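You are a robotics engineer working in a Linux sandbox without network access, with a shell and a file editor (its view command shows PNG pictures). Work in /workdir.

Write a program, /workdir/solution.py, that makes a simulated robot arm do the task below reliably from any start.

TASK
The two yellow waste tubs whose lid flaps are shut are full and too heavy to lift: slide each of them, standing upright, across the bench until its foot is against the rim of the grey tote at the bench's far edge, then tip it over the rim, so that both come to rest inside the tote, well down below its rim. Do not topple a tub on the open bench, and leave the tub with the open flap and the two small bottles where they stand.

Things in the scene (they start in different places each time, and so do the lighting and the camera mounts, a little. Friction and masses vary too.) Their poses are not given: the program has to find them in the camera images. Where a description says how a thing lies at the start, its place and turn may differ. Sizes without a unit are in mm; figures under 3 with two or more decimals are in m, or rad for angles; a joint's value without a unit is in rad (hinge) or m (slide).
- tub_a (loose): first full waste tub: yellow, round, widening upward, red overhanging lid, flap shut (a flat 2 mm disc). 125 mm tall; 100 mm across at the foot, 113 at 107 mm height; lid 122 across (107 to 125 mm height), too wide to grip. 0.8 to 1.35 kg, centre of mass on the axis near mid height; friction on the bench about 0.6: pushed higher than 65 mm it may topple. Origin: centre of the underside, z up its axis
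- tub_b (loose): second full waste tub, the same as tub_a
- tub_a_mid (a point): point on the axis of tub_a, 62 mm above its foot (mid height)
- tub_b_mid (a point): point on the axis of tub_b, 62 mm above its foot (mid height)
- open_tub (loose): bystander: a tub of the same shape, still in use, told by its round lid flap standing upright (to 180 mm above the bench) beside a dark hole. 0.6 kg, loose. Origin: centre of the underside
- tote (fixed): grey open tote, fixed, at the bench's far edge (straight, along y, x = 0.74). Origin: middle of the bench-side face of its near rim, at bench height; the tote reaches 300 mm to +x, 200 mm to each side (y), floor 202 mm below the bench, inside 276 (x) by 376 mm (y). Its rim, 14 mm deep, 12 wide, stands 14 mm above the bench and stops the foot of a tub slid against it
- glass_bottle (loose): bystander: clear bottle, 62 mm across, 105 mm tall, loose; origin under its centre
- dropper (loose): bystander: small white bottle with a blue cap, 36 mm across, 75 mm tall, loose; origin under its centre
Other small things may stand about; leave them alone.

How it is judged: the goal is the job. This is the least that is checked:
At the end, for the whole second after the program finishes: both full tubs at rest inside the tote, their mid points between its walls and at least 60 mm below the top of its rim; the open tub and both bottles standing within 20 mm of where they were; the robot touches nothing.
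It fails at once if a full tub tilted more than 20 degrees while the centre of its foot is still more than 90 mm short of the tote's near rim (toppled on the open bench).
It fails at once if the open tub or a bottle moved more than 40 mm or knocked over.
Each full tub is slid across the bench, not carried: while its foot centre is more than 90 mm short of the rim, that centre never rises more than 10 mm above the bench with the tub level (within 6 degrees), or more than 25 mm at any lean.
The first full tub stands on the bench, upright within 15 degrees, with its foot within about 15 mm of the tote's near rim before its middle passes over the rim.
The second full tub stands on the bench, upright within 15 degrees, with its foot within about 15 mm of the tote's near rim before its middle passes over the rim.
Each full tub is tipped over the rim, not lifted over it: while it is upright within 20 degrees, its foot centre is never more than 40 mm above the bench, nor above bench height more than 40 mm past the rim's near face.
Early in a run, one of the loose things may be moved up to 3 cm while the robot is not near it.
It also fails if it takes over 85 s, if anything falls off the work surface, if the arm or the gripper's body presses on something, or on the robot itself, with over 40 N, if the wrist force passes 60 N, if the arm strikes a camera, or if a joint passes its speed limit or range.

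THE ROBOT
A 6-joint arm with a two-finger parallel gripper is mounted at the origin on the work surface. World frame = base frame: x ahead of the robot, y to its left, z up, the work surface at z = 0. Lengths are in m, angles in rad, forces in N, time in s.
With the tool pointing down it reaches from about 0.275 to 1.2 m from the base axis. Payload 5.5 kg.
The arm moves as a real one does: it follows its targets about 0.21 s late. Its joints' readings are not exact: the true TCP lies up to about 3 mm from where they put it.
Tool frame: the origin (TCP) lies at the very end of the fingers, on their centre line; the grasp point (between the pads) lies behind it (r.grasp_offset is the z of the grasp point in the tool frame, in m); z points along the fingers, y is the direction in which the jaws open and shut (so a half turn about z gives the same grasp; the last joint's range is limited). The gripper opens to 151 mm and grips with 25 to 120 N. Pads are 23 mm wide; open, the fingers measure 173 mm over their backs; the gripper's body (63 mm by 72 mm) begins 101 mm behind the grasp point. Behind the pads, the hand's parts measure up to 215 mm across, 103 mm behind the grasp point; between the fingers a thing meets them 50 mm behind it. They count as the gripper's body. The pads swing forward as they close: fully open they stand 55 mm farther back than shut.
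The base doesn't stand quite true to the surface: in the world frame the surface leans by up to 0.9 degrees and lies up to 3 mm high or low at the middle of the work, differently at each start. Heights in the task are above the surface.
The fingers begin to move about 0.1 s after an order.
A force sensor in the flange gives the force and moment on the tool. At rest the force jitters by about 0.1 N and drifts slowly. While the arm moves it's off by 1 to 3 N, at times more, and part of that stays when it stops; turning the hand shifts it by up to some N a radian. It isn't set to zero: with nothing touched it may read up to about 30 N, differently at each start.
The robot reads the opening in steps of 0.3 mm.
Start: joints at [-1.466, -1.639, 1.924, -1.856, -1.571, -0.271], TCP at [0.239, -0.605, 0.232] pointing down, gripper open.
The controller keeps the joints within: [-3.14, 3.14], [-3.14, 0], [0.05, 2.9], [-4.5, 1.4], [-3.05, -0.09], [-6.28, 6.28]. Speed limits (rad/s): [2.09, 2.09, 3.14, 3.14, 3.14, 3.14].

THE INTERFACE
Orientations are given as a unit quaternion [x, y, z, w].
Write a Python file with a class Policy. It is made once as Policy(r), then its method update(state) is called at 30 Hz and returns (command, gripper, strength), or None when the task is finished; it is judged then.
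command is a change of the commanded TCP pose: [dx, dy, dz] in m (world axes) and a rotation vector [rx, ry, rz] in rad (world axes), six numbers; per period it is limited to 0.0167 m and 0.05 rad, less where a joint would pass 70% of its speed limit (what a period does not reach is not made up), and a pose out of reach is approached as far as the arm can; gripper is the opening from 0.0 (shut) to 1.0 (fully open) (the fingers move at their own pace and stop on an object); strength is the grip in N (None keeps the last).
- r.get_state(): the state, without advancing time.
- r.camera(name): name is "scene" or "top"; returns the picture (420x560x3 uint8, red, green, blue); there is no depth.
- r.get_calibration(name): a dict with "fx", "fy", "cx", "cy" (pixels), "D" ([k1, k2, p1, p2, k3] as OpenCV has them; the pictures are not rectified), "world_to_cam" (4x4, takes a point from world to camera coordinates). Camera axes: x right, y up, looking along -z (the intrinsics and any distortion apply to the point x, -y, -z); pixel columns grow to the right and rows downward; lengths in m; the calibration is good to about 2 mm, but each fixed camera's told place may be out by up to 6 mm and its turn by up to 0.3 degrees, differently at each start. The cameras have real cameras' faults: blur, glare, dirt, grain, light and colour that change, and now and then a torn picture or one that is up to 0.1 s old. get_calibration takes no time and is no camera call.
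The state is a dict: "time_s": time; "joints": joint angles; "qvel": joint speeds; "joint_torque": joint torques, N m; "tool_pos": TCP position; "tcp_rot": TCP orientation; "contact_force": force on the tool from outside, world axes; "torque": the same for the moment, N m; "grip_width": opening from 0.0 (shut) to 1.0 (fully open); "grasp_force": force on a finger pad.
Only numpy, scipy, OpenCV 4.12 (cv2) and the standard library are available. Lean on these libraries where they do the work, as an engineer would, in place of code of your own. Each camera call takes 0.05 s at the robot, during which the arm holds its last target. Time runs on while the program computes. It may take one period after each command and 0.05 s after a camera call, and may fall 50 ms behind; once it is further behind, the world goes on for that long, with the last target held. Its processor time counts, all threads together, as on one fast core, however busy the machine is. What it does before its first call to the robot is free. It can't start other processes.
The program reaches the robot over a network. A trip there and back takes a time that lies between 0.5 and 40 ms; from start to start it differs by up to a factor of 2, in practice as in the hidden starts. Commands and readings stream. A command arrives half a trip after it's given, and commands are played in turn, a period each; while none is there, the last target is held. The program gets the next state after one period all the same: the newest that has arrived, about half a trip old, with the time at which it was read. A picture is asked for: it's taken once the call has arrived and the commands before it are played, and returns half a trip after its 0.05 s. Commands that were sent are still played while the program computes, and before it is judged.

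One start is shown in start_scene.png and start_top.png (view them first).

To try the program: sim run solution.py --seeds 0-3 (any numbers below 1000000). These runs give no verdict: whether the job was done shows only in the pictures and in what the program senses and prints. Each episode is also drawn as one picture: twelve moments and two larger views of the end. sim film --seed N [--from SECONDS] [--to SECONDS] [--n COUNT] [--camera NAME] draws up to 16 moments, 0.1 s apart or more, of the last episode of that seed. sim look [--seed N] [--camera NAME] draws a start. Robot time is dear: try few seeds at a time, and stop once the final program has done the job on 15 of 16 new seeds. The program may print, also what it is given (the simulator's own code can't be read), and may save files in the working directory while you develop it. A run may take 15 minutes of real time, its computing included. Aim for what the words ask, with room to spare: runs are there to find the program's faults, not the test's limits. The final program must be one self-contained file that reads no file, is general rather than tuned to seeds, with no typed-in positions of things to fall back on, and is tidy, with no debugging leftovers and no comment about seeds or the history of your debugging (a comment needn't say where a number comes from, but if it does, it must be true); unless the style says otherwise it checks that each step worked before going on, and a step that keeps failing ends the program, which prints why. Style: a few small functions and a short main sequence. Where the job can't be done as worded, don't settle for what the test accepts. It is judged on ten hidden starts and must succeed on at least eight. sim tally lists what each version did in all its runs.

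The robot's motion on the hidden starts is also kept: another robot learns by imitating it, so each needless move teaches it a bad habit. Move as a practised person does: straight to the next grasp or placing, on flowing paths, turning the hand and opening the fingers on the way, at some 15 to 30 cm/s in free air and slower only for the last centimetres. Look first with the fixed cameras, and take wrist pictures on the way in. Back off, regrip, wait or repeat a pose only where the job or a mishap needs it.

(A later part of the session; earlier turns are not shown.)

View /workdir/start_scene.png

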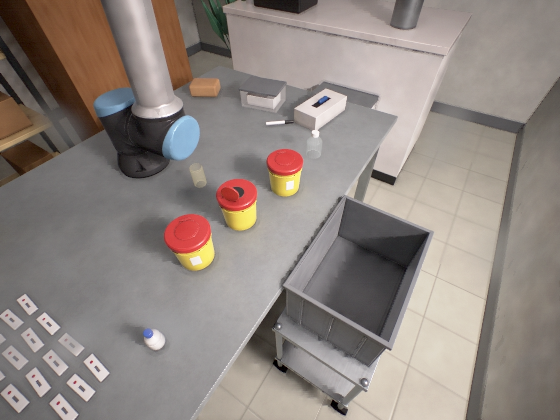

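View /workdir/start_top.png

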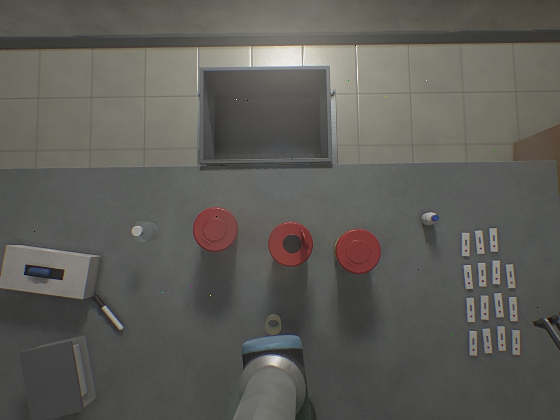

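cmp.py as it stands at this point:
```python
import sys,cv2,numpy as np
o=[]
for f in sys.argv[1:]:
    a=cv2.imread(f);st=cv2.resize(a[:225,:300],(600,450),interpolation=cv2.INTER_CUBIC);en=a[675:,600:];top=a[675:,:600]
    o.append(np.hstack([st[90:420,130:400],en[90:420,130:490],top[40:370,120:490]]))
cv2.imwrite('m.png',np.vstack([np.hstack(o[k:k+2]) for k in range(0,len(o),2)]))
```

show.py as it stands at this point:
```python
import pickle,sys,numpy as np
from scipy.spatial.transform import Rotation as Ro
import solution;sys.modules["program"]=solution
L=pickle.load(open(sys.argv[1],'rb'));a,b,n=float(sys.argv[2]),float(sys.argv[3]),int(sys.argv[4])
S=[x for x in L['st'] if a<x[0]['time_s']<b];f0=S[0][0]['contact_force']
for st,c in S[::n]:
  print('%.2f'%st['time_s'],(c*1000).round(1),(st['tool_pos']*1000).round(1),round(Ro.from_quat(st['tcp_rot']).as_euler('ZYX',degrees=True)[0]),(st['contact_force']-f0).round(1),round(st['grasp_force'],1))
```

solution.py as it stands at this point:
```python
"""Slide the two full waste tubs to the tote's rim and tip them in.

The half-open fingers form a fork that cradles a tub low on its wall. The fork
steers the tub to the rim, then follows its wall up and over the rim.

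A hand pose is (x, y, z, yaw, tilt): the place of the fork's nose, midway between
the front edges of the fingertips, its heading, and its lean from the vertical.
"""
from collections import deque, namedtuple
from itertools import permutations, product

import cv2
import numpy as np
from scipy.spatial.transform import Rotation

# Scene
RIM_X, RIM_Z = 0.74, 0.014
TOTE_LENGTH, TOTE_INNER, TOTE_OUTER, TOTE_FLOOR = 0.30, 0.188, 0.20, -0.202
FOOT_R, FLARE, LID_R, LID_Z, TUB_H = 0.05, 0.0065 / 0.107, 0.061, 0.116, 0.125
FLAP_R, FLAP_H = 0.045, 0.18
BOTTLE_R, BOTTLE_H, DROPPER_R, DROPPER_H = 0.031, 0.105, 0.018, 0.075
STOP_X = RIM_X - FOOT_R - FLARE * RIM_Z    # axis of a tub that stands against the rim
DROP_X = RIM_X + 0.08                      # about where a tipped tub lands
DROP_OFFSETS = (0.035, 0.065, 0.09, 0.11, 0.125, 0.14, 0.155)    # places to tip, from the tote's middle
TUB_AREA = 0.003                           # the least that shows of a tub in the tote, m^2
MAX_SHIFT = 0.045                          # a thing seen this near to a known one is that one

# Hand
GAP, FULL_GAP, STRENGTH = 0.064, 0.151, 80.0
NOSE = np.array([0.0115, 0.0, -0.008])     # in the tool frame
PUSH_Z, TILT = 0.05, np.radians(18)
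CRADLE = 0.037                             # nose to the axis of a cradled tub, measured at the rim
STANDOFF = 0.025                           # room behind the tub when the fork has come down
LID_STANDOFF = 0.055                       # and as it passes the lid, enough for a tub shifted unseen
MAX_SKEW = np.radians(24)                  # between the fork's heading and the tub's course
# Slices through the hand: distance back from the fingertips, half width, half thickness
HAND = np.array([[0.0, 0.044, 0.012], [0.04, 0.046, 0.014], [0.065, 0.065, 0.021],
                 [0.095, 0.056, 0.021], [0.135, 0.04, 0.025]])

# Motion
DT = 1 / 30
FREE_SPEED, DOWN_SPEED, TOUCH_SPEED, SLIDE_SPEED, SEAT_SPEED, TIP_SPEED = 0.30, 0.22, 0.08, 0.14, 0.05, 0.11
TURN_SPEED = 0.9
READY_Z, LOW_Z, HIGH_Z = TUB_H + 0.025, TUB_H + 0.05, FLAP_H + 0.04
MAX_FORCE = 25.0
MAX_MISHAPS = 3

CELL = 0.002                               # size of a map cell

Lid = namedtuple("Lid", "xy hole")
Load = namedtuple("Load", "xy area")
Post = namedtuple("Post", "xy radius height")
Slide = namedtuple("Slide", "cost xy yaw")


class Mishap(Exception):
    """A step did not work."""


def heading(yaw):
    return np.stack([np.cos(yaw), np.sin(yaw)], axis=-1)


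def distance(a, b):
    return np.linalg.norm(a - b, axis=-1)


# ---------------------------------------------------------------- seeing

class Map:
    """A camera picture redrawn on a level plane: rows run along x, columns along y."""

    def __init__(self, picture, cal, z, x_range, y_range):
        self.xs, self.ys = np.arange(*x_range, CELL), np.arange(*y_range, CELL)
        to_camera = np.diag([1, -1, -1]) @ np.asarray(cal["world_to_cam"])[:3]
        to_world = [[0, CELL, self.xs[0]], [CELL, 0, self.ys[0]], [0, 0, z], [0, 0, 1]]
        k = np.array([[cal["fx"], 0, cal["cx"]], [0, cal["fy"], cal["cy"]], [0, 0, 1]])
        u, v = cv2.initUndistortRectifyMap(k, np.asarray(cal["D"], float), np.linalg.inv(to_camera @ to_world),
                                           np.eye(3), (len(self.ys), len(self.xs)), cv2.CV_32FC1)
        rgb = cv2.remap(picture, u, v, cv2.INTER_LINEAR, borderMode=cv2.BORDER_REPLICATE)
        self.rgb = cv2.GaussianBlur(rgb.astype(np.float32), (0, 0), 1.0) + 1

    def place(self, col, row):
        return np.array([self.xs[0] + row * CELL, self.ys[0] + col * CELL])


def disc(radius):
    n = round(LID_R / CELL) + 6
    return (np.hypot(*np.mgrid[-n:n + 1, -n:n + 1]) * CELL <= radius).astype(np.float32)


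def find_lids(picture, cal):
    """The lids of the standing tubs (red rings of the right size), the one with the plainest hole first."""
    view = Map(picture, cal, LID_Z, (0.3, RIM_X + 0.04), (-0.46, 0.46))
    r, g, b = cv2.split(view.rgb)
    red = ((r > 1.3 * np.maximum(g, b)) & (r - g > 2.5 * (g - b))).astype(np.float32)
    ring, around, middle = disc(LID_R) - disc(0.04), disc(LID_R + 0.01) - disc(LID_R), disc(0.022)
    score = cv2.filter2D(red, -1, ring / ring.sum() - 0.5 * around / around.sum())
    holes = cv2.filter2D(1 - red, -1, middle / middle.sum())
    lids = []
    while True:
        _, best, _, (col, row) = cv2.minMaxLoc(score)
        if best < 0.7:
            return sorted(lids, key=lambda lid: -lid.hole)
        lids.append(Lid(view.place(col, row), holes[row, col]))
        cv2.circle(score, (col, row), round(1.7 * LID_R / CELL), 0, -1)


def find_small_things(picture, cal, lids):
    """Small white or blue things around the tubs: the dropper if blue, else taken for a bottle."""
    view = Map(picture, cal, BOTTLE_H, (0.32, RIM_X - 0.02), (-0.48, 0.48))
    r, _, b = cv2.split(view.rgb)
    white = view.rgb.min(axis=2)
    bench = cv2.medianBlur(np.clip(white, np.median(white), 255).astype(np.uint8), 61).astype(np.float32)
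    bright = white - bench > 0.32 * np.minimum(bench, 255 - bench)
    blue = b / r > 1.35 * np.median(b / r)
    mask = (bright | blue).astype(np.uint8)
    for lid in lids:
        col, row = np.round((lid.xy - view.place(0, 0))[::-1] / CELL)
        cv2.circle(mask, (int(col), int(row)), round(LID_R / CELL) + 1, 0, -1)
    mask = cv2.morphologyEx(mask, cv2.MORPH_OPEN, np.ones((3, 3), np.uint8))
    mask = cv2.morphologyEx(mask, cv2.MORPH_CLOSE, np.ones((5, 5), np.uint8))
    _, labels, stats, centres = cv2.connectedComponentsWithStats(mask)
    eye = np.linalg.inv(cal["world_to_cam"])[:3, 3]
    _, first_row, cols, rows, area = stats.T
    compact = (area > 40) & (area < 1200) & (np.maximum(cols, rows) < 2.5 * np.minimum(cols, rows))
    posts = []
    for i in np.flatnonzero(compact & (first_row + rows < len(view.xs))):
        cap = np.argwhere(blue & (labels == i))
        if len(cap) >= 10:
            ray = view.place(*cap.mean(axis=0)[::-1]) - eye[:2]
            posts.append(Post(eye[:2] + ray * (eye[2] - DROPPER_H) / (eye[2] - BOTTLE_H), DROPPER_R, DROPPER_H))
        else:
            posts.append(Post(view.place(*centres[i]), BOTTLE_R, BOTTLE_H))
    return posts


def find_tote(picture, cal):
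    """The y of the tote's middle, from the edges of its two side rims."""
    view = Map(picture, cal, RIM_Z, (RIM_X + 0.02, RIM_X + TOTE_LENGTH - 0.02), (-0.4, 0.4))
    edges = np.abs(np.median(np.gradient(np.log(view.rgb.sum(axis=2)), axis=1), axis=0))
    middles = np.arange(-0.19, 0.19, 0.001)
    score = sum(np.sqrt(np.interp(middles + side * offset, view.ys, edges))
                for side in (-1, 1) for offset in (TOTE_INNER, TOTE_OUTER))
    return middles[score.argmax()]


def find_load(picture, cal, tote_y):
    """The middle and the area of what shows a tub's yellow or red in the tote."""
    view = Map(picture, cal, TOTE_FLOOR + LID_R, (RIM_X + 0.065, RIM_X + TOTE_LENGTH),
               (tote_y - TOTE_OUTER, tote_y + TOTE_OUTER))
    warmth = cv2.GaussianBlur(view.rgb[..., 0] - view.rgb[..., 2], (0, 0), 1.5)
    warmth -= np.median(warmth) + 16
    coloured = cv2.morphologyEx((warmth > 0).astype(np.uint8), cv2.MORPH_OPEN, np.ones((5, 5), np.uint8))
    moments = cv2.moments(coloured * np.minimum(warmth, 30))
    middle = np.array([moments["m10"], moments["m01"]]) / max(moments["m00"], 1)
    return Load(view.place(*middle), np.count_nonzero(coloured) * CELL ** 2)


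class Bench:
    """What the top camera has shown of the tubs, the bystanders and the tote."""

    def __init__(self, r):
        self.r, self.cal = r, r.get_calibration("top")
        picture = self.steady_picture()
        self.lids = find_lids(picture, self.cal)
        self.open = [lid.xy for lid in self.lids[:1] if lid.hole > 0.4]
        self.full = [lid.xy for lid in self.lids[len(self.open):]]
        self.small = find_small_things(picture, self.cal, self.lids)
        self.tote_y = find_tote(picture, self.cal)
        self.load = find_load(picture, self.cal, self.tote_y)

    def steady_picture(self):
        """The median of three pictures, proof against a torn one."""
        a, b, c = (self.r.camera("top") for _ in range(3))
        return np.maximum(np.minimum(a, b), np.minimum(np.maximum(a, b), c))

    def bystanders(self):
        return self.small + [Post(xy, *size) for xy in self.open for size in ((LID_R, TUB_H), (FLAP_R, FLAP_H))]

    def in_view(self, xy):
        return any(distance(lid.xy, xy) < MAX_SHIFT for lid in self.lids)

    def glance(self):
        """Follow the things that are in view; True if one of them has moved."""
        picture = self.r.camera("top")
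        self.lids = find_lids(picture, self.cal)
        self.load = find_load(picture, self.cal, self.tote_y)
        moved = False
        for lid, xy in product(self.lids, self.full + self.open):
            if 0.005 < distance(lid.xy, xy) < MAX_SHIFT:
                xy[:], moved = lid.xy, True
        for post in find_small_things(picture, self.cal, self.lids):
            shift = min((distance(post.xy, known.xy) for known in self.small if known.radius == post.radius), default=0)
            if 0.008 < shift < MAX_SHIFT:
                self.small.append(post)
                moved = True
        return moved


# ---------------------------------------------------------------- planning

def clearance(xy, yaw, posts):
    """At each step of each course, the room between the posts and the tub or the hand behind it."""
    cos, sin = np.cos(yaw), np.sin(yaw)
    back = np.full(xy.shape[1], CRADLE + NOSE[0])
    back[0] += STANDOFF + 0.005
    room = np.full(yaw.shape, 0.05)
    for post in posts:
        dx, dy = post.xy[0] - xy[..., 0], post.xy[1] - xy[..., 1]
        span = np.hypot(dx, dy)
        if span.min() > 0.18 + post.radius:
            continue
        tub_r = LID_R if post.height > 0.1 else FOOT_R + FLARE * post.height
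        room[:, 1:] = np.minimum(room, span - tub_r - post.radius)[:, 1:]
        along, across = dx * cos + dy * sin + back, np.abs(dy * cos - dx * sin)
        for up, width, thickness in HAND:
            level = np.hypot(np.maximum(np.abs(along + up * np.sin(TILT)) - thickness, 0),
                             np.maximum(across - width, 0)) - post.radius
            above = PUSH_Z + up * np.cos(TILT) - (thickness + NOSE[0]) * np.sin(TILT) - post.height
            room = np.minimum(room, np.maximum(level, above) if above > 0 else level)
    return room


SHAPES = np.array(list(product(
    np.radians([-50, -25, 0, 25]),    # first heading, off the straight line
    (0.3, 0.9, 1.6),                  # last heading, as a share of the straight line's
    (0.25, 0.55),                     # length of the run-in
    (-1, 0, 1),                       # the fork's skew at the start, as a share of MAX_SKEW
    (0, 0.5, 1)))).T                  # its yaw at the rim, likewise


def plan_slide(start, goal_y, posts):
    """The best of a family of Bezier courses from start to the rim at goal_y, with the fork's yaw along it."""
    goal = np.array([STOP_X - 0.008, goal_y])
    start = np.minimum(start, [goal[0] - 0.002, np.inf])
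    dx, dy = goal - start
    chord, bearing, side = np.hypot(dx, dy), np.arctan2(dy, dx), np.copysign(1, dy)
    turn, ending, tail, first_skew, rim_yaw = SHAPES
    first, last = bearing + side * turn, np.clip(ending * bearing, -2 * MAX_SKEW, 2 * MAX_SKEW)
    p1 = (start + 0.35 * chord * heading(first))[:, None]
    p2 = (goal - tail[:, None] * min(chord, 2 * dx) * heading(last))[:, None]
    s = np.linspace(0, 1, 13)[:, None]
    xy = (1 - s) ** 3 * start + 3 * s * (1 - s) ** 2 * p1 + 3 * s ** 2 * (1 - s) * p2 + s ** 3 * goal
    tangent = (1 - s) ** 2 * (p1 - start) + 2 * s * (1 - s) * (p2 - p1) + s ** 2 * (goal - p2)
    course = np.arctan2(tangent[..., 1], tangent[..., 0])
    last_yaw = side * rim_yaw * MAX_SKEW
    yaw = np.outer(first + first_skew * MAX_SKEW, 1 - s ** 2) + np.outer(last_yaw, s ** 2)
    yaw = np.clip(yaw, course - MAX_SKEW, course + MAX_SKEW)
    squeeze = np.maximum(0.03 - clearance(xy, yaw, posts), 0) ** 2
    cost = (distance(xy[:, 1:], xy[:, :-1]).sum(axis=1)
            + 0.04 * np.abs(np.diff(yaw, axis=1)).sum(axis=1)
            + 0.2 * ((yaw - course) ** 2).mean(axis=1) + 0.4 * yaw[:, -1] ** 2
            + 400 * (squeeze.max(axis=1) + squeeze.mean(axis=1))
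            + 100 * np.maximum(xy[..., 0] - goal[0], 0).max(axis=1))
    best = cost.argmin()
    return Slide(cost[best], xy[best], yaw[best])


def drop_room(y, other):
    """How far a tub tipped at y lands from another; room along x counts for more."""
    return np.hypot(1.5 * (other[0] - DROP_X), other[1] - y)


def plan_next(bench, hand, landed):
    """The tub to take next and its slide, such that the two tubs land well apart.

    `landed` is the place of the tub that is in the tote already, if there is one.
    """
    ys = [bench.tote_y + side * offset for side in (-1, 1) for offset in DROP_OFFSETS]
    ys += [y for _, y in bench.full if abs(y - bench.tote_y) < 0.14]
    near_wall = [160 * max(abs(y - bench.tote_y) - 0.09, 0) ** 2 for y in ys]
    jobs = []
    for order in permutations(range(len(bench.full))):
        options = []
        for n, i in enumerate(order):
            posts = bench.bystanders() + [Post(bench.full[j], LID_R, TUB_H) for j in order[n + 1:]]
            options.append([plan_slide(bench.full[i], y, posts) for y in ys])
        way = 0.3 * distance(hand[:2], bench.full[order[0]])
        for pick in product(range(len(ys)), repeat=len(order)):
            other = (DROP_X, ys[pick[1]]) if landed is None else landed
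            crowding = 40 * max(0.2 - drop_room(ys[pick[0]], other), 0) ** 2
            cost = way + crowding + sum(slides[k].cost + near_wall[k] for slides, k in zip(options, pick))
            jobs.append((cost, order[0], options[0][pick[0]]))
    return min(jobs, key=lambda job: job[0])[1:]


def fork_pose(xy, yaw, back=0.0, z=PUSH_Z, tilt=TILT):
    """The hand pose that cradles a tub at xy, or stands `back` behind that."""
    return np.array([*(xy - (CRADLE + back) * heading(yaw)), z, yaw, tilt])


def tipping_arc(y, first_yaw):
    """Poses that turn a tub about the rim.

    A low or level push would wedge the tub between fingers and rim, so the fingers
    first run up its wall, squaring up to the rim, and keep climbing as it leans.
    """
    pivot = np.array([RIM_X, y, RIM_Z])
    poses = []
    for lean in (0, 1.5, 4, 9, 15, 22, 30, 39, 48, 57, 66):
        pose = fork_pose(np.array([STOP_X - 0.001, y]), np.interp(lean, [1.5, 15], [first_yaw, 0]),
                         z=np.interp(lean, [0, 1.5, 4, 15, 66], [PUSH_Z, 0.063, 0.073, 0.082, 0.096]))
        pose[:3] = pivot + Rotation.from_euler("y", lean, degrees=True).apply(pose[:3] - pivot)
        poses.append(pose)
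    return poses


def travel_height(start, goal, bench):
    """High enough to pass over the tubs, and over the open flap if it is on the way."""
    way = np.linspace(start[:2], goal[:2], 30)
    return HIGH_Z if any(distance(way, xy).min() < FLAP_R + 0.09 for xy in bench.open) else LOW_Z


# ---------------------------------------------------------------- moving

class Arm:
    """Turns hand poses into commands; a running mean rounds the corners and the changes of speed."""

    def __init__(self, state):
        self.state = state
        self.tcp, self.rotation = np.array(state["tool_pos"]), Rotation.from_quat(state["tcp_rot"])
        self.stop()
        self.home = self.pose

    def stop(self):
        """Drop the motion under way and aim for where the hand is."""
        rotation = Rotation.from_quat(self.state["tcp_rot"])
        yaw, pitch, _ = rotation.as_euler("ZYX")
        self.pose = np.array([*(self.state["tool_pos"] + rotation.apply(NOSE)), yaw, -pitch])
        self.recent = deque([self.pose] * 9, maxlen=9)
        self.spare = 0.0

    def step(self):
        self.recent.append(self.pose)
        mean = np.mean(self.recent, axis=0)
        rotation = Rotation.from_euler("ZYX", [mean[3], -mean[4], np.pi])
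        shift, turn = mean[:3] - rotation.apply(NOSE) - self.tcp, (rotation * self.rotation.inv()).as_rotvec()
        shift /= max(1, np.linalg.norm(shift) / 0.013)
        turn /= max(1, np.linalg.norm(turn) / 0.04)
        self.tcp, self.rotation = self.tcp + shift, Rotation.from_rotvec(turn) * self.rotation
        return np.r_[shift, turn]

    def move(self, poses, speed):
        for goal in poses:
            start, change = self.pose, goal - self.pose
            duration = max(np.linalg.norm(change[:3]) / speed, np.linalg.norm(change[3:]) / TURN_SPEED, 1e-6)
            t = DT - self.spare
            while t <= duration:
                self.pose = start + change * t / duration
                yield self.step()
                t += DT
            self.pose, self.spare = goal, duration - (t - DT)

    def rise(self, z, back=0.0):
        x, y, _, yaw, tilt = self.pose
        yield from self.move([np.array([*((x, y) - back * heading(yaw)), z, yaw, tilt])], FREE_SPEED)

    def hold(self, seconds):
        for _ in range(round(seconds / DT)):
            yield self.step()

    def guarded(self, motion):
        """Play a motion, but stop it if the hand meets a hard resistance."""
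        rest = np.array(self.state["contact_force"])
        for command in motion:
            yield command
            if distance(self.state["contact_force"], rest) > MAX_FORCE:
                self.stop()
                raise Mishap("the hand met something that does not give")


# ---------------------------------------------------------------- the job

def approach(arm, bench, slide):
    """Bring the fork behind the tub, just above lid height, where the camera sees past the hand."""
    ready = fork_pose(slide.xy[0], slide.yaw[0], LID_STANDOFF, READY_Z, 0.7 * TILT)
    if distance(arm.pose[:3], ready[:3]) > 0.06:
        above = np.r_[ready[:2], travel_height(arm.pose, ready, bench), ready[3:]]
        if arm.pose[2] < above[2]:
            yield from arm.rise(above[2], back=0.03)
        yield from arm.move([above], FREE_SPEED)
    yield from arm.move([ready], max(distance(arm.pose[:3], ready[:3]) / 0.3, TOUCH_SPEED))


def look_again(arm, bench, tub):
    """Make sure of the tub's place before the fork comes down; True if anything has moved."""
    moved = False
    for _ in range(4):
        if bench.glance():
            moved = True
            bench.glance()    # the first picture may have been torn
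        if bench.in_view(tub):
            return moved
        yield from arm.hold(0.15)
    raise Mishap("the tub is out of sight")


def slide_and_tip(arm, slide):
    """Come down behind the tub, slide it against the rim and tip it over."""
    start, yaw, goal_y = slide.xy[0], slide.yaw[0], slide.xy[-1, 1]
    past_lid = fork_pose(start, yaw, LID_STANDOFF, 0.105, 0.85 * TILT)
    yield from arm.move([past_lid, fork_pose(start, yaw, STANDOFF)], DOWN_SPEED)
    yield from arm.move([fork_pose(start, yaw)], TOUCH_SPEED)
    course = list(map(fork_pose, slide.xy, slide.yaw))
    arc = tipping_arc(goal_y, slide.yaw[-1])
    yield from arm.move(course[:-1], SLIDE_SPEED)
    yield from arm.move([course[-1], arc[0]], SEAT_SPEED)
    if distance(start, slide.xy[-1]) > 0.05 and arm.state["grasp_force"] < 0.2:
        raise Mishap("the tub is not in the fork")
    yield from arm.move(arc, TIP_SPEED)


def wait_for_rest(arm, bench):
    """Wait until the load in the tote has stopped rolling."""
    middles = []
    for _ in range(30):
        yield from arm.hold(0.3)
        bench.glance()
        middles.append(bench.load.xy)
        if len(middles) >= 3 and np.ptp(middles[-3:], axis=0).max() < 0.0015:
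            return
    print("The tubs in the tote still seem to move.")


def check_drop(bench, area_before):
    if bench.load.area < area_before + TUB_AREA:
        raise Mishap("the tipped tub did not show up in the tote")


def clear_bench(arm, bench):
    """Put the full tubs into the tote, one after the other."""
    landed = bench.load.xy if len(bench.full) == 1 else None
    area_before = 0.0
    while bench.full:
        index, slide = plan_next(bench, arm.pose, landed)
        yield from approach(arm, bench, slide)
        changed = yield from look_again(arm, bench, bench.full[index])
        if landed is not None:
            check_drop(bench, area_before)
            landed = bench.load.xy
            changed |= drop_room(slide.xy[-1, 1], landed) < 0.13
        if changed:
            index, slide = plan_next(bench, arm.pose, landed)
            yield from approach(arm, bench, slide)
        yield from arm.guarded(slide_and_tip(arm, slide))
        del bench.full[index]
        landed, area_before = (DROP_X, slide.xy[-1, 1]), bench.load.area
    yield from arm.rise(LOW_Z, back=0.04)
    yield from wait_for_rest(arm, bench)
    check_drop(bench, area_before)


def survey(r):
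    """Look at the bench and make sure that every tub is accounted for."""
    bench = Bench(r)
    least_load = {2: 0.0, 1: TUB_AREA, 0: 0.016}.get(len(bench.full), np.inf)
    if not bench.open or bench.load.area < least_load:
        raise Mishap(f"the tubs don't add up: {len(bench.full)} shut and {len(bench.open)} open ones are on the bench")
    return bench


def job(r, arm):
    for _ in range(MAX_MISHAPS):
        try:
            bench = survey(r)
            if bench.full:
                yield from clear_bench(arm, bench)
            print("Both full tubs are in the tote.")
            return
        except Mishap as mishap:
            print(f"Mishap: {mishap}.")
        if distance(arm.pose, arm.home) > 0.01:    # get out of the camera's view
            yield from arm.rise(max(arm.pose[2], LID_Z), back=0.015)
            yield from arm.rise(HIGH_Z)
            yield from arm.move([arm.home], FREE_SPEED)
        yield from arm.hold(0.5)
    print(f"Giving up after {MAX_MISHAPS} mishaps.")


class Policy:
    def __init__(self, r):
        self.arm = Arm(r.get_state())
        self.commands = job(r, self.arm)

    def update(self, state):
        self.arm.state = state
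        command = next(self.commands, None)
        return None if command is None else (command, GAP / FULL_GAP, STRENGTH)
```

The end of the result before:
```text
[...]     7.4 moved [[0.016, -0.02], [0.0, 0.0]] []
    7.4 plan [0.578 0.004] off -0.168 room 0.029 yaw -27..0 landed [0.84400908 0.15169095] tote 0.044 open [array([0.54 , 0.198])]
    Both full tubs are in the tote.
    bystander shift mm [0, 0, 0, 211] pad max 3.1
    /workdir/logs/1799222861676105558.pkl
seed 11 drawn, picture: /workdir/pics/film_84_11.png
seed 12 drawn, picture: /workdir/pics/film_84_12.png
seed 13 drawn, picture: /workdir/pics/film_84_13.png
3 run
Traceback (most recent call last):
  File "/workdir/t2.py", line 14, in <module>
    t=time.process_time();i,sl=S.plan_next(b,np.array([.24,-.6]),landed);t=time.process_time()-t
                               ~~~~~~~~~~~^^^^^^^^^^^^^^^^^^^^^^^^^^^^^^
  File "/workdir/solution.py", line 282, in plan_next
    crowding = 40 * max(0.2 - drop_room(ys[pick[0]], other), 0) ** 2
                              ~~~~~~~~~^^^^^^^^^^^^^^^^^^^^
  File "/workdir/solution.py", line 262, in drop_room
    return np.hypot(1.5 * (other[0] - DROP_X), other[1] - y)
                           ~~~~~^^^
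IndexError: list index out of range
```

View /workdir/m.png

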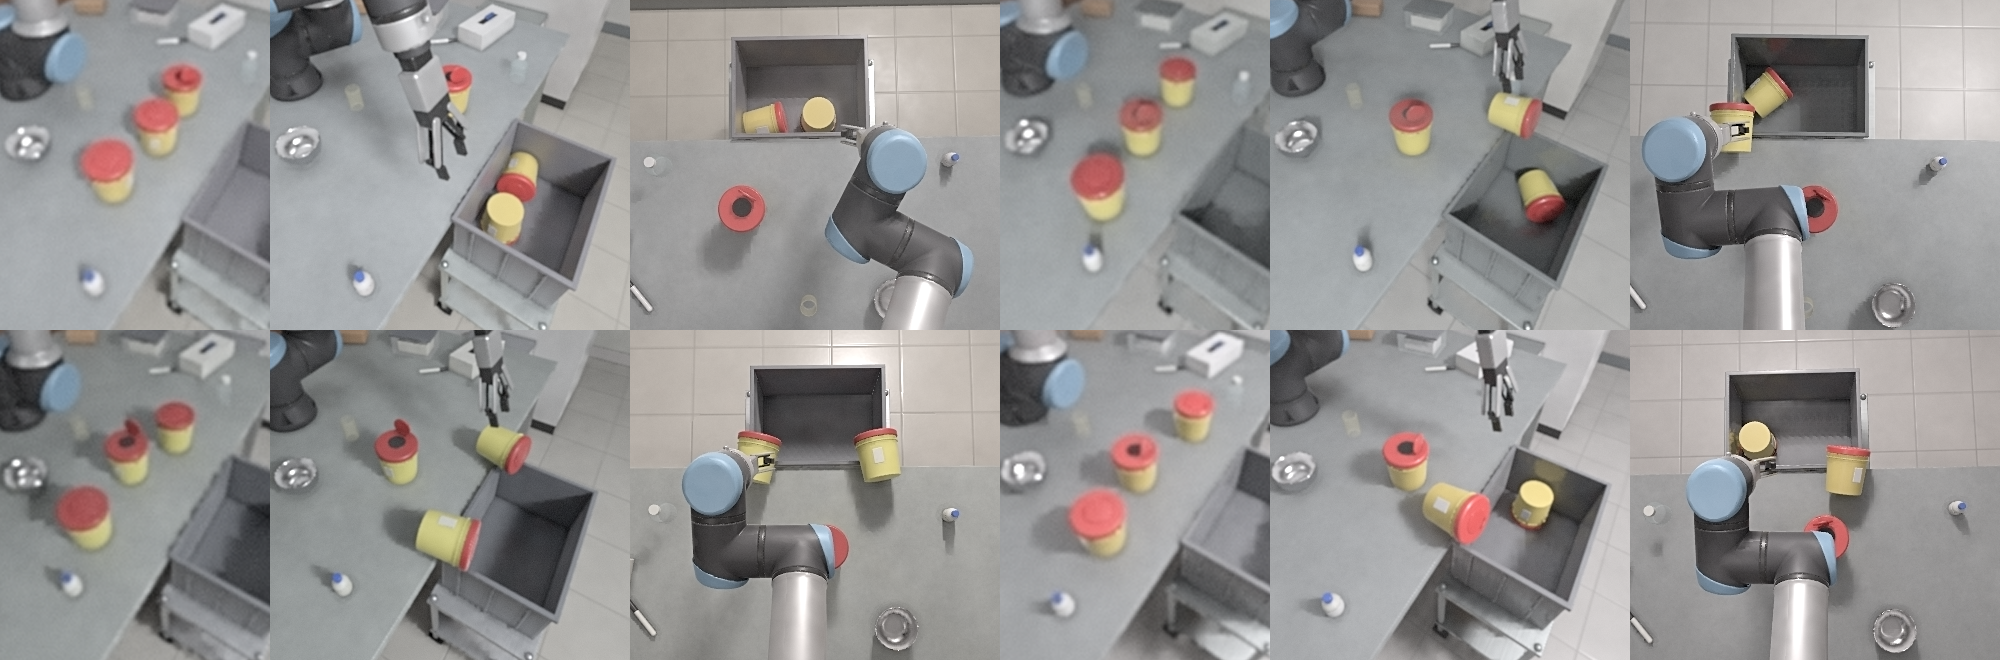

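```bash
cd /workdir; python3 - <<'E'
s=open('solution.py').read()
def rep(a,b):
    global s
    assert s.count(a)==1,a
    s=s.replace(a,b)
def between(a,b,new):
    global s
    i=s.index(a);j=s.index(b,i);s=s[:i]+new+s[j:]
between("def tipping_arc","def travel_height",'''def tipping_arc(y, first_yaw, tote_y):
    """Poses that turn a tub about the rim; near a side wall, aslant and away from that wall.

    A low or level push would wedge the tub between fingers and rim, so the fingers
    first run up its wall and keep climbing as it leans.
    """
    aim = np.sign(tote_y - y) * np.interp(abs(tote_y - y), [0.09, 0.135], [0, MAX_SKEW])
    seat = np.array([STOP_X - 0.001, y])
    pivot = np.array([*(seat + (RIM_X - seat[0]) * heading(aim)), RIM_Z])
    axis = np.array([*heading(aim + np.pi / 2), 0])
    poses = []
    for lean in (0, 1.5, 4, 9, 15, 22, 30, 39, 48, 57, 66):
        pose = fork_pose(seat, np.interp(lean, [1.5, 15], [first_yaw, aim]),
                         z=np.interp(lean, [0, 1.5, 4, 15, 66], [PUSH_Z, 0.063, 0.073, 0.082, 0.096]))
        pose[:3] = pivot + Rotation.from_rotvec(lean * axis, degrees=True).apply(pose[:3] - pivot)
        poses.append(pose)
    return poses


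''')
rep("def slide_and_tip(arm, slide)","def slide_and_tip(arm, slide, tote_y)")
rep("slide.yaw[-1])\n    yield","slide.yaw[-1], tote_y)\n    yield")
rep("slide_and_tip(arm, slide))","slide_and_tip(arm, slide, bench.tote_y))")
between("def find_load","class Bench",'''def tub_colour(view):
    """How strongly each cell shows a tub's yellow or red; zero where it does not."""
    warmth = cv2.GaussianBlur(view.rgb[..., 0] - view.rgb[..., 2], (0, 0), 1.5)
    warmth = cv2.morphologyEx(warmth - np.median(warmth), cv2.MORPH_OPEN, np.ones((5, 5), np.uint8))
    return np.clip(warmth - 16, 0, 30)


def find_load(picture, cal, tote_y):
    """The middle and the area of what shows of tubs in the tote."""
    view = Map(picture, cal, TOTE_FLOOR + LID_R, (RIM_X + 0.065, RIM_X + TOTE_LENGTH),
               (tote_y - TOTE_OUTER, tote_y + TOTE_OUTER))
    colour = tub_colour(view)
    moments = cv2.moments(colour)
    middle = np.array([moments["m10"], moments["m01"]]) / max(moments["m00"], 1)
    return Load(view.place(*middle), np.count_nonzero(colour) * CELL ** 2)


def rim_is_clear(picture, cal, tote_y, standing):
    """False if a tub other than the standing ones shows over the rim."""
    view = Map(picture, cal, RIM_Z + FOOT_R, (RIM_X - 0.04, RIM_X - 0.005), (tote_y - 0.25, tote_y + 0.25))
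    cells = view.place(*np.nonzero(tub_colour(view) > 15)[::-1]).T
    for xy in standing:
        cells = cells[distance(cells, xy) > LID_R + 0.025]
    return len(cells) * CELL ** 2 < 0.0006


''')
rep("""        self.tote_y = find_tote(picture, self.cal)
        self.load = find_load(picture, self.cal, self.tote_y)
""","""        self.tote_y = find_tote(picture, self.cal)
        self.inspect_tote(picture)

    def inspect_tote(self, picture):
        self.load = find_load(picture, self.cal, self.tote_y)
        self.rim_clear = rim_is_clear(picture, self.cal, self.tote_y, self.full + self.open)
""")
rep("""        self.load = find_load(picture, self.cal, self.tote_y)
        moved = False
""","""        moved = False
""")
rep("""                moved = True
        return moved
""","""                moved = True
        self.inspect_tote(picture)
        return moved
""")
between("def check_drop","def clear_bench",'''def check_tote(bench, least_area):
    if not bench.rim_clear:
        raise Mishap("a tub is left on the rim")
    if bench.load.area < least_area:
        raise Mishap("a tub that has left the bench does not show in the tote")


''')
s=s.replace("check_drop(bench, area_before)","check_tote(bench, area_before + TUB_AREA)")
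between("    least_load =","    return bench\n",'''    if not bench.open or len(bench.full) > 2:
        raise Mishap(f"{len(bench.full)} shut and {len(bench.open)} open tubs are in sight")
    check_tote(bench, least_area=(0.016, TUB_AREA, 0.0)[len(bench.full)])
''')
rep("yield from arm.rise(LOW_Z, back=0.04)","yield from arm.rise(HIGH_Z, back=0.14)")
open('solution.py','w').write(s)
E
python3 - <<'E'
import pickle,sys,glob,numpy as np,solution as S
sys.modules['program']=S
for f in sorted(glob.glob('/workdir/logs/*'))[4:]:
    L=pickle.load(open(f,'rb'))
    print([(int(S.rim_is_clear(im,L['cal'],L['tote'],[l.xy for l in S.find_lids(im,L['cal'])])),round(float(S.find_load(im,L['cal'],L['tote']).area),3)) for t,im in L['pics'][3:11]])
E
cat solution.py tail.py > dev.py; sim run dev.py --seeds 105 | grep -v glance|cut -c1-150; sed 's/^DROP_OFFSETS = .*/DROP_OFFSETS = (0.168,)/; s/< 0.14\]/< 0.0]/' dev.py > dev2.py; sim run dev2.py --seeds 11-13 | grep -v glance|cut -c1-150;  python3 cmp.py $(ls -t pics/film_*.png|head -4)
```

View /workdir/m.png

```text
[(1, 0.0), (1, 0.0), (1, 0.014), (1, 0.029), (1, 0.028), (1, 0.028), (1, 0.028)]
[(1, 0.0), (1, 0.017), (1, 0.031), (1, 0.031), (1, 0.031), (1, 0.031)]
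[(1, 0.0), (1, 0.01), (1, 0.023), (1, 0.026), (1, 0.025), (1, 0.025), (1, 0.025)]
[(1, 0.0), (1, 0.016), (1, 0.016), (1, 0.029), (1, 0.028), (1, 0.029), (1, 0.029), (1, 0.029)]
[(1, 0.0), (1, 0.0), (1, 0.011), (1, 0.024), (1, 0.025), (1, 0.025), (1, 0.025), (1, 0.024)]
[(1, 0.0), (1, 0.0), (1, 0.014), (1, 0.026), (1, 0.024), (1, 0.024), (1, 0.024)]
[(1, 0.0), (1, 0.0), (1, 0.016), (1, 0.028), (1, 0.027), (1, 0.027), (1, 0.027)]
[(1, 0.0), (1, 0.018), (1, 0.018), (1, 0.029), (1, 0.032), (1, 0.032), (1, 0.032)]
[(1, 0.0), (1, 0.016), (1, 0.029), (1, 0.029), (1, 0.029), (1, 0.029)]
[(1, 0.0), (1, 0.0), (1, 0.017), (1, 0.026), (1, 0.029), (1, 0.029), (1, 0.029), (1, 0.029)]
[(1, 0.0), (1, 0.0), (1, 0.019), (1, 0.027), (1, 0.032), (1, 0.03), (1, 0.03), (1, 0.03)]
[(1, 0.0), (1, 0.013), (1, 0.025), (1, 0.029), (1, 0.028), (1, 0.028), (1, 0.028), (1, 0.028)]
[(1, 0.0), (1, 0.0), (1, 0.001), (1, 0.001), (1, 0.001), (1, 0.001), (1, 0.012), (1, 0.027)]
[(1, 0.0), (1, 0.0), (1, 0.0), (1, 0.0), (1, 0.0), (1, 0.0), (1, 0.0), (1, 0.0)]
[(1, 0.0), (1, 0.0), (1, 0.01), (1, 0.01), (1, 0.01), (1, 0.01), (1, 0.01), (1, 0.009)]
[(1, 0.0), (1, 0.0), (1, 0.002), (1, 0.002), (1, 0.002), (1, 0.002), (1, 0.002), (1, 0.002)]
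[(1, 0.0), (1, 0.014), (1, 0.024), (1, 0.028), (1, 0.028), (1, 0.028), (1, 0.028)]
[(1, 0.0), (1, 0.0), (1, 0.012), (1, 0.022), (1, 0.027), (1, 0.027), (1, 0.025), (1, 0.026)]
[(1, 0.0), (1, 0.0), (1, 0.001), (1, 0.001), (1, 0.001), (1, 0.001), (1, 0.002), (1, 0.002)]
[(1, 0.0), (1, 0.0), (0, 0.006), (0, 0.006), (0, 0.018), (0, 0.021), (0, 0.021), (0, 0.021)]
[(1, 0.0), (1, 0.0), (0, 0.006), (0, 0.01), (0, 0.011), (0, 0.011), (0, 0.011), (0, 0.011)]
[(1, 0.0), (1, 0.0), (1, 0.017), (0, 0.02), (0, 0.021), (0, 0.02)]
[(1, 0.0), (1, 0.011), (1, 0.011), (1, 0.024), (1, 0.024), (1, 0.022), (1, 0.022), (1, 0.022)]
seed 105: ran (17.59 s, 0.05 s of it while the program computed)
  peaks (forces smoothed over 0.04 s; joint_speed as a share of its limit): {'wrist_N': 5.64, 'joint_speed': 0.44}
  printed:
    0.0 plan [ 0.586 -0.226] off -0.155 room -0.009 yaw 54..24 landed None tote 0.06 open [array([ 0.542, -0.03 ])]
    2.9 moved [[0.0, 0.0], [-0.004, -0.018], [0.0, 0.0]] []
    2.9 plan [ 0.582 -0.244] off -0.155 room -0.009 yaw 56..24 landed None tote 0.06 open [array([ 0.542, -0.03 ])]
    7.4 plan [0.576 0.232] off 0.090 room 0.050 yaw -37..0 landed (0.82, np.float64(-0.09499999999999978)) tote 0.06 open [array([ 0.542, -0.03 ])]
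    9.4 moved [[0.0, 0.0], [-0.002, 0.006]] []
    9.4 plan [0.576 0.232] off 0.090 room 0.050 yaw -37..0 landed [0.96643043 0.15662719] tote 0.06 open [array([ 0.54 , -0.024])]
    Both full tubs are in the tote.
    bystander shift mm [6, 0, 0, 217] pad max 5.0
    /workdir/logs/1799222942515390466.pkl
seed 105 drawn, picture: /workdir/pics/film_85_105.png
1 run
seed 11: ran (20.1 s)
  peaks (forces smoothed over 0.04 s; joint_speed as a share of its limit): {'wrist_N': 6.51, 'joint_speed': 0.35}
  printed:
    0.0 plan [ 0.526 -0.236] off -0.168 room 0.050 yaw 23..0 landed None tote 0.0 open [array([ 0.494, -0.016])]
    2.3 moved [[0.006, -0.022], [0.0, 0.0], [0.0, 0.0]] []
    2.3 plan [ 0.526 -0.236] off -0.168 room 0.050 yaw 23..0 landed None tote 0.0 open [array([ 0.494, -0.016])]
    6.4 plan [0.554 0.14 ] off 0.168 room 0.044 yaw -11..0 landed (0.82, np.float64(-0.16799999999999984)) tote 0.0 open [array([ 0.494, -0.016])]
    Mishap: a tub is left on the rim.
    Mishap: a tub is left on the rim.
    Mishap: a tub is left on the rim.
    Giving up after 3 mishaps.
    bystander shift mm [0, 0, 0] pad max 4.7
    /workdir/logs/1799222966710215285.pkl
seed 12: ran (16.42 s)
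  peaks (forces smoothed over 0.04 s; joint_speed as a share of its limit): {'wrist_N': 10.14, 'joint_speed': 0.36}
  printed:
    0.0 plan [ 0.576 -0.21 ] off -0.168 room 0.034 yaw 42..12 landed None tote 0.054 open [array([0.528, 0.01 ])]
    2.6 moved [[0.0, 0.0], [0.02, 0.01], [0.0, 0.0]] []
    2.6 plan [ 0.596 -0.2  ] off -0.168 room 0.034 yaw 45..12 landed None tote 0.054 open [array([0.528, 0.01 ])]
    6.6 plan [0.492 0.246] off 0.168 room 0.047 yaw -7..0 landed (0.82, np.float64(-0.1139999999999998)) tote 0.054 open [array([0.528, 0.01 ])]
    Both full tubs are in the tote.
    bystander shift mm [2, 0] pad max 7.5
    /workdir/logs/1799222961484484581.pkl
seed 13: ran (13.32 s)
  peaks (forces smoothed over 0.04 s; joint_speed as a share of its limit): {'wrist_N': 4.77, 'joint_speed': 0.35}
  printed:
    0.0 plan [ 0.548 -0.164] off -0.168 room 0.027 yaw 16..0 landed None tote 0.044 open [array([0.54 , 0.198])]
    6.0 plan [0.562 0.024] off -0.168 room 0.039 yaw -2..0 landed (0.82, np.float64(-0.1239999999999998)) tote 0.044 open [array([0.54 , 0.198])]
    7.5 moved [[0.016, -0.022], [0.0, 0.0]] []
    Mishap: a tub is left on the rim.
    Mishap: a tub is left on the rim.
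    Mishap: a tub is left on the rim.
    Giving up after 3 mishaps.
    bystander shift mm [0, 0, 0] pad max 2.5
    /workdir/logs/1799222958936189549.pkl
seed 11 drawn, picture: /workdir/pics/film_88_11.png
seed 12 drawn, picture: /workdir/pics/film_88_12.png
seed 13 drawn, picture: /workdir/pics/film_88_13.png
3 run
```

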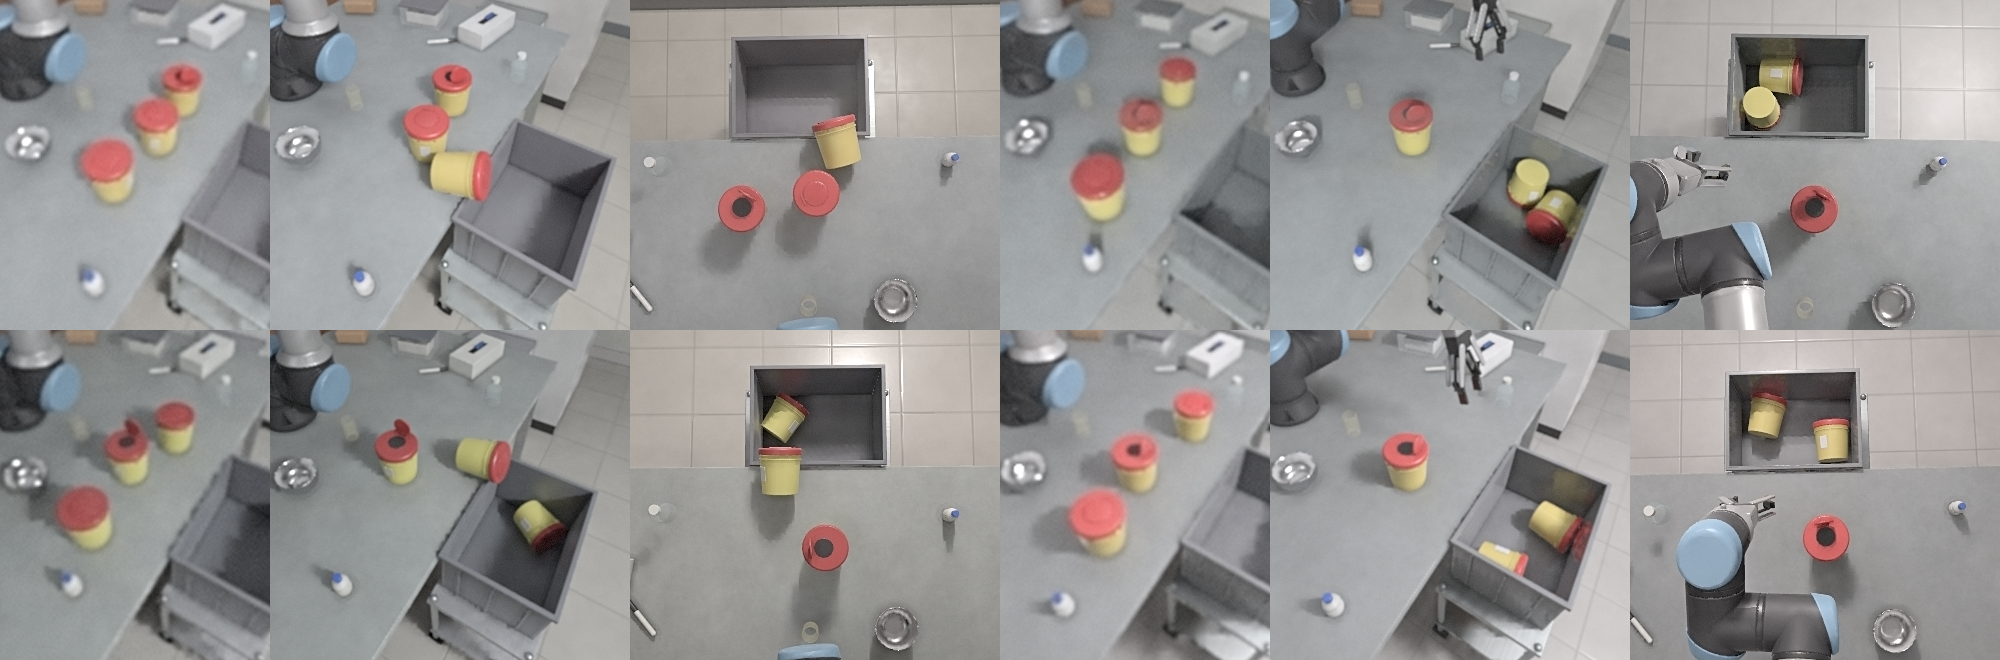

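```bash
cd /workdir; sim film --seed 13 --from 5.0 --to 6.9 --n 16; sim film --seed 13 --from 5.0 --to 6.9 --n 16 --camera top; python3 show.py logs/1799222958936189549.pkl 4.3 6.6 2; ls -t pics/part* | head -2; python3 - <<'E'
import cv2,numpy as np,glob,os
f=sorted(glob.glob('pics/part*'),key=os.path.getmtime)[-2]
a=cv2.imread(f);o=[cv2.resize(a[225*(k//4)+70:225*(k//4)+170,300*(k%4)+110:300*(k%4)+220],None,fx=4,fy=4,interpolation=cv2.INTER_CUBIC) for k in range(16)]
cv2.imwrite('m.png',np.vstack([np.hstack(o[k:k+4]) for k in range(0,16,4)]))
E
```

View /workdir/m.png

```text
picture: /workdir/pics/part_10_13.png
picture: /workdir/pics/part_11_13.png
4.32 [ 637.3 -124.4   39.2] [ 621.4 -130.    38.7] 4 [0. 0. 0.] 1.2
4.38 [ 639.8 -124.    41. ] [ 626.7 -127.9   38.7] 2 [ 0.2 -0.5 -0.9] 1.2
4.45 [ 641.9 -123.9   44.5] [ 631.  -126.4   39. ] 2 [ 0.  -1.2 -1.9] 1.1
4.52 [ 643.5 -124.    49.5] [ 634.4 -125.2   39.7] 1 [ 0.5 -0.2 -3.6] 1.0
4.58 [ 644.8 -124.5   56.1] [ 637.3 -124.5   41.6] 1 [ 0.1 -0.4 -3.4] 1.0
4.65 [ 646.3 -125.3   62.5] [ 639.7 -124.2   44.9] 1 [ 0.3 -0.2 -4.1] 1.0
4.72 [ 648.3 -126.6   68.4] [ 641.7 -124.3   49.4] 1 [-0.2 -1.1 -3.7] 1.0
4.78 [ 650.8 -128.1   73.5] [ 643.5 -124.7   54.6] 2 [-1.5 -0.5 -4.4] 1.5
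4.85 [ 653.8 -129.6   78. ] [ 645.4 -125.4   60. ] 4 [-1.1 -0.  -3.8] 1.3
4.92 [ 657.1 -131.    82.1] [ 647.6 -126.4   65.4] 6 [-0.8 -0.9 -3.1] 1.2
4.98 [ 660.8 -132.    86.3] [ 650.2 -127.7   70.4] 9 [-1.  -1.5 -2.7] 1.1
5.05 [ 665.  -132.2   90.5] [ 653.1 -129.    75.1] 12 [ 0.1 -1.9 -2.5] 1.0
5.12 [ 669.6 -131.5   94.7] [ 656.4 -130.2   79.7] 15 [ 0.6 -2.1 -2.8] 0.9
5.18 [ 674.7 -129.9   98.9] [ 660.1 -131.    84.1] 18 [ 1.3 -1.3 -1.5] 0.8
5.25 [ 680.2 -127.5  102.9] [ 664.2 -131.2   88.5] 20 [ 0.7 -1.7 -1.9] 0.7
5.32 [ 686.  -125.   106.5] [ 668.7 -130.6   92.9] 21 [ 1.5 -2.4 -1. ] 0.7
5.38 [ 692.  -122.3  109.8] [ 673.7 -129.4   97.1] 23 [ 2.7 -2.7 -0.6] 0.4
5.45 [ 698.1 -119.6  112.6] [ 678.9 -127.6  101. ] 23 [ 1.5 -0.8 -1.5] 0.6
5.52 [ 704.4 -116.8  115. ] [ 684.5 -125.4  104.7] 24 [ 2.6 -1.6 -0.7] 0.4
5.58 [ 710.8 -113.9  116.9] [ 690.3 -123.   108. ] 24 [ 2.5 -1.1 -0.8] 0.4
5.65 [ 717.4 -111.   118.5] [ 696.4 -120.4  111. ] 24 [ 2.  -0.9 -1.7] 0.3
5.72 [ 724.  -108.1  119.5] [ 702.6 -117.7  113.5] 24 [ 3.2 -1.4 -1.1] 0.2
5.78 [ 730.6 -105.1  120.2] [ 708.9 -114.9  115.6] 24 [ 4.  -0.8 -1.4] 0.1
5.85 [ 737.3 -102.1  120.3] [ 715.4 -112.1  117.3] 24 [ 3.6 -0.3 -0.4] 0.1
5.92 [743.9 -99.2 120. ] [ 721.9 -109.2  118.6] 24 [ 3.1 -1.4 -0.6] 0.0
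5.98 [750.4 -96.3 119.5] [ 728.5 -106.3  119.3] 24 [ 3.3 -0.7  0.1] 0.0
6.05 [753.9 -94.7 122. ] [ 735.1 -103.3  119.6] 24 [ 4.  -1.8 -0. ] 0.0
6.12 [753.8 -94.8 128.2] [ 741.3 -100.5  120. ] 24 [ 4.6 -1.  -1.5] 0.0
6.18 [749.7 -96.  137.7] [746.2 -98.2 121.1] 24 [ 4.9 -0.4 -1.7] 0.0
6.25 [740.1 -96.2 147.9] [748.8 -96.9 124.4] 24 [ 5.  -1.1 -1.9] 0.0
6.32 [726.4 -94.6 157. ] [748.5 -96.5 130. ] 24 [ 5.2 -1.2 -2.2] 0.0
6.38 [710.7 -90.1 162.3] [744.5 -96.3 137.6] 24 [ 6.  -2.  -1.4] 0.0
6.45 [693.2 -82.7 164. ] [736.7 -95.4 145.7] 23 [ 5.7 -2.6 -0.7] 0.0
6.52 [674.9 -74.1 164. ] [725.6 -93.  152.8] 22 [ 5.6 -2.4 -0.7] 0.0
6.58 [656.6 -65.4 164.1] [711.8 -88.5 157.9] 21 [ 5.2 -2.1 -0.5] 0.0
pics/part_11_13.png
pics/part_10_13.png
```

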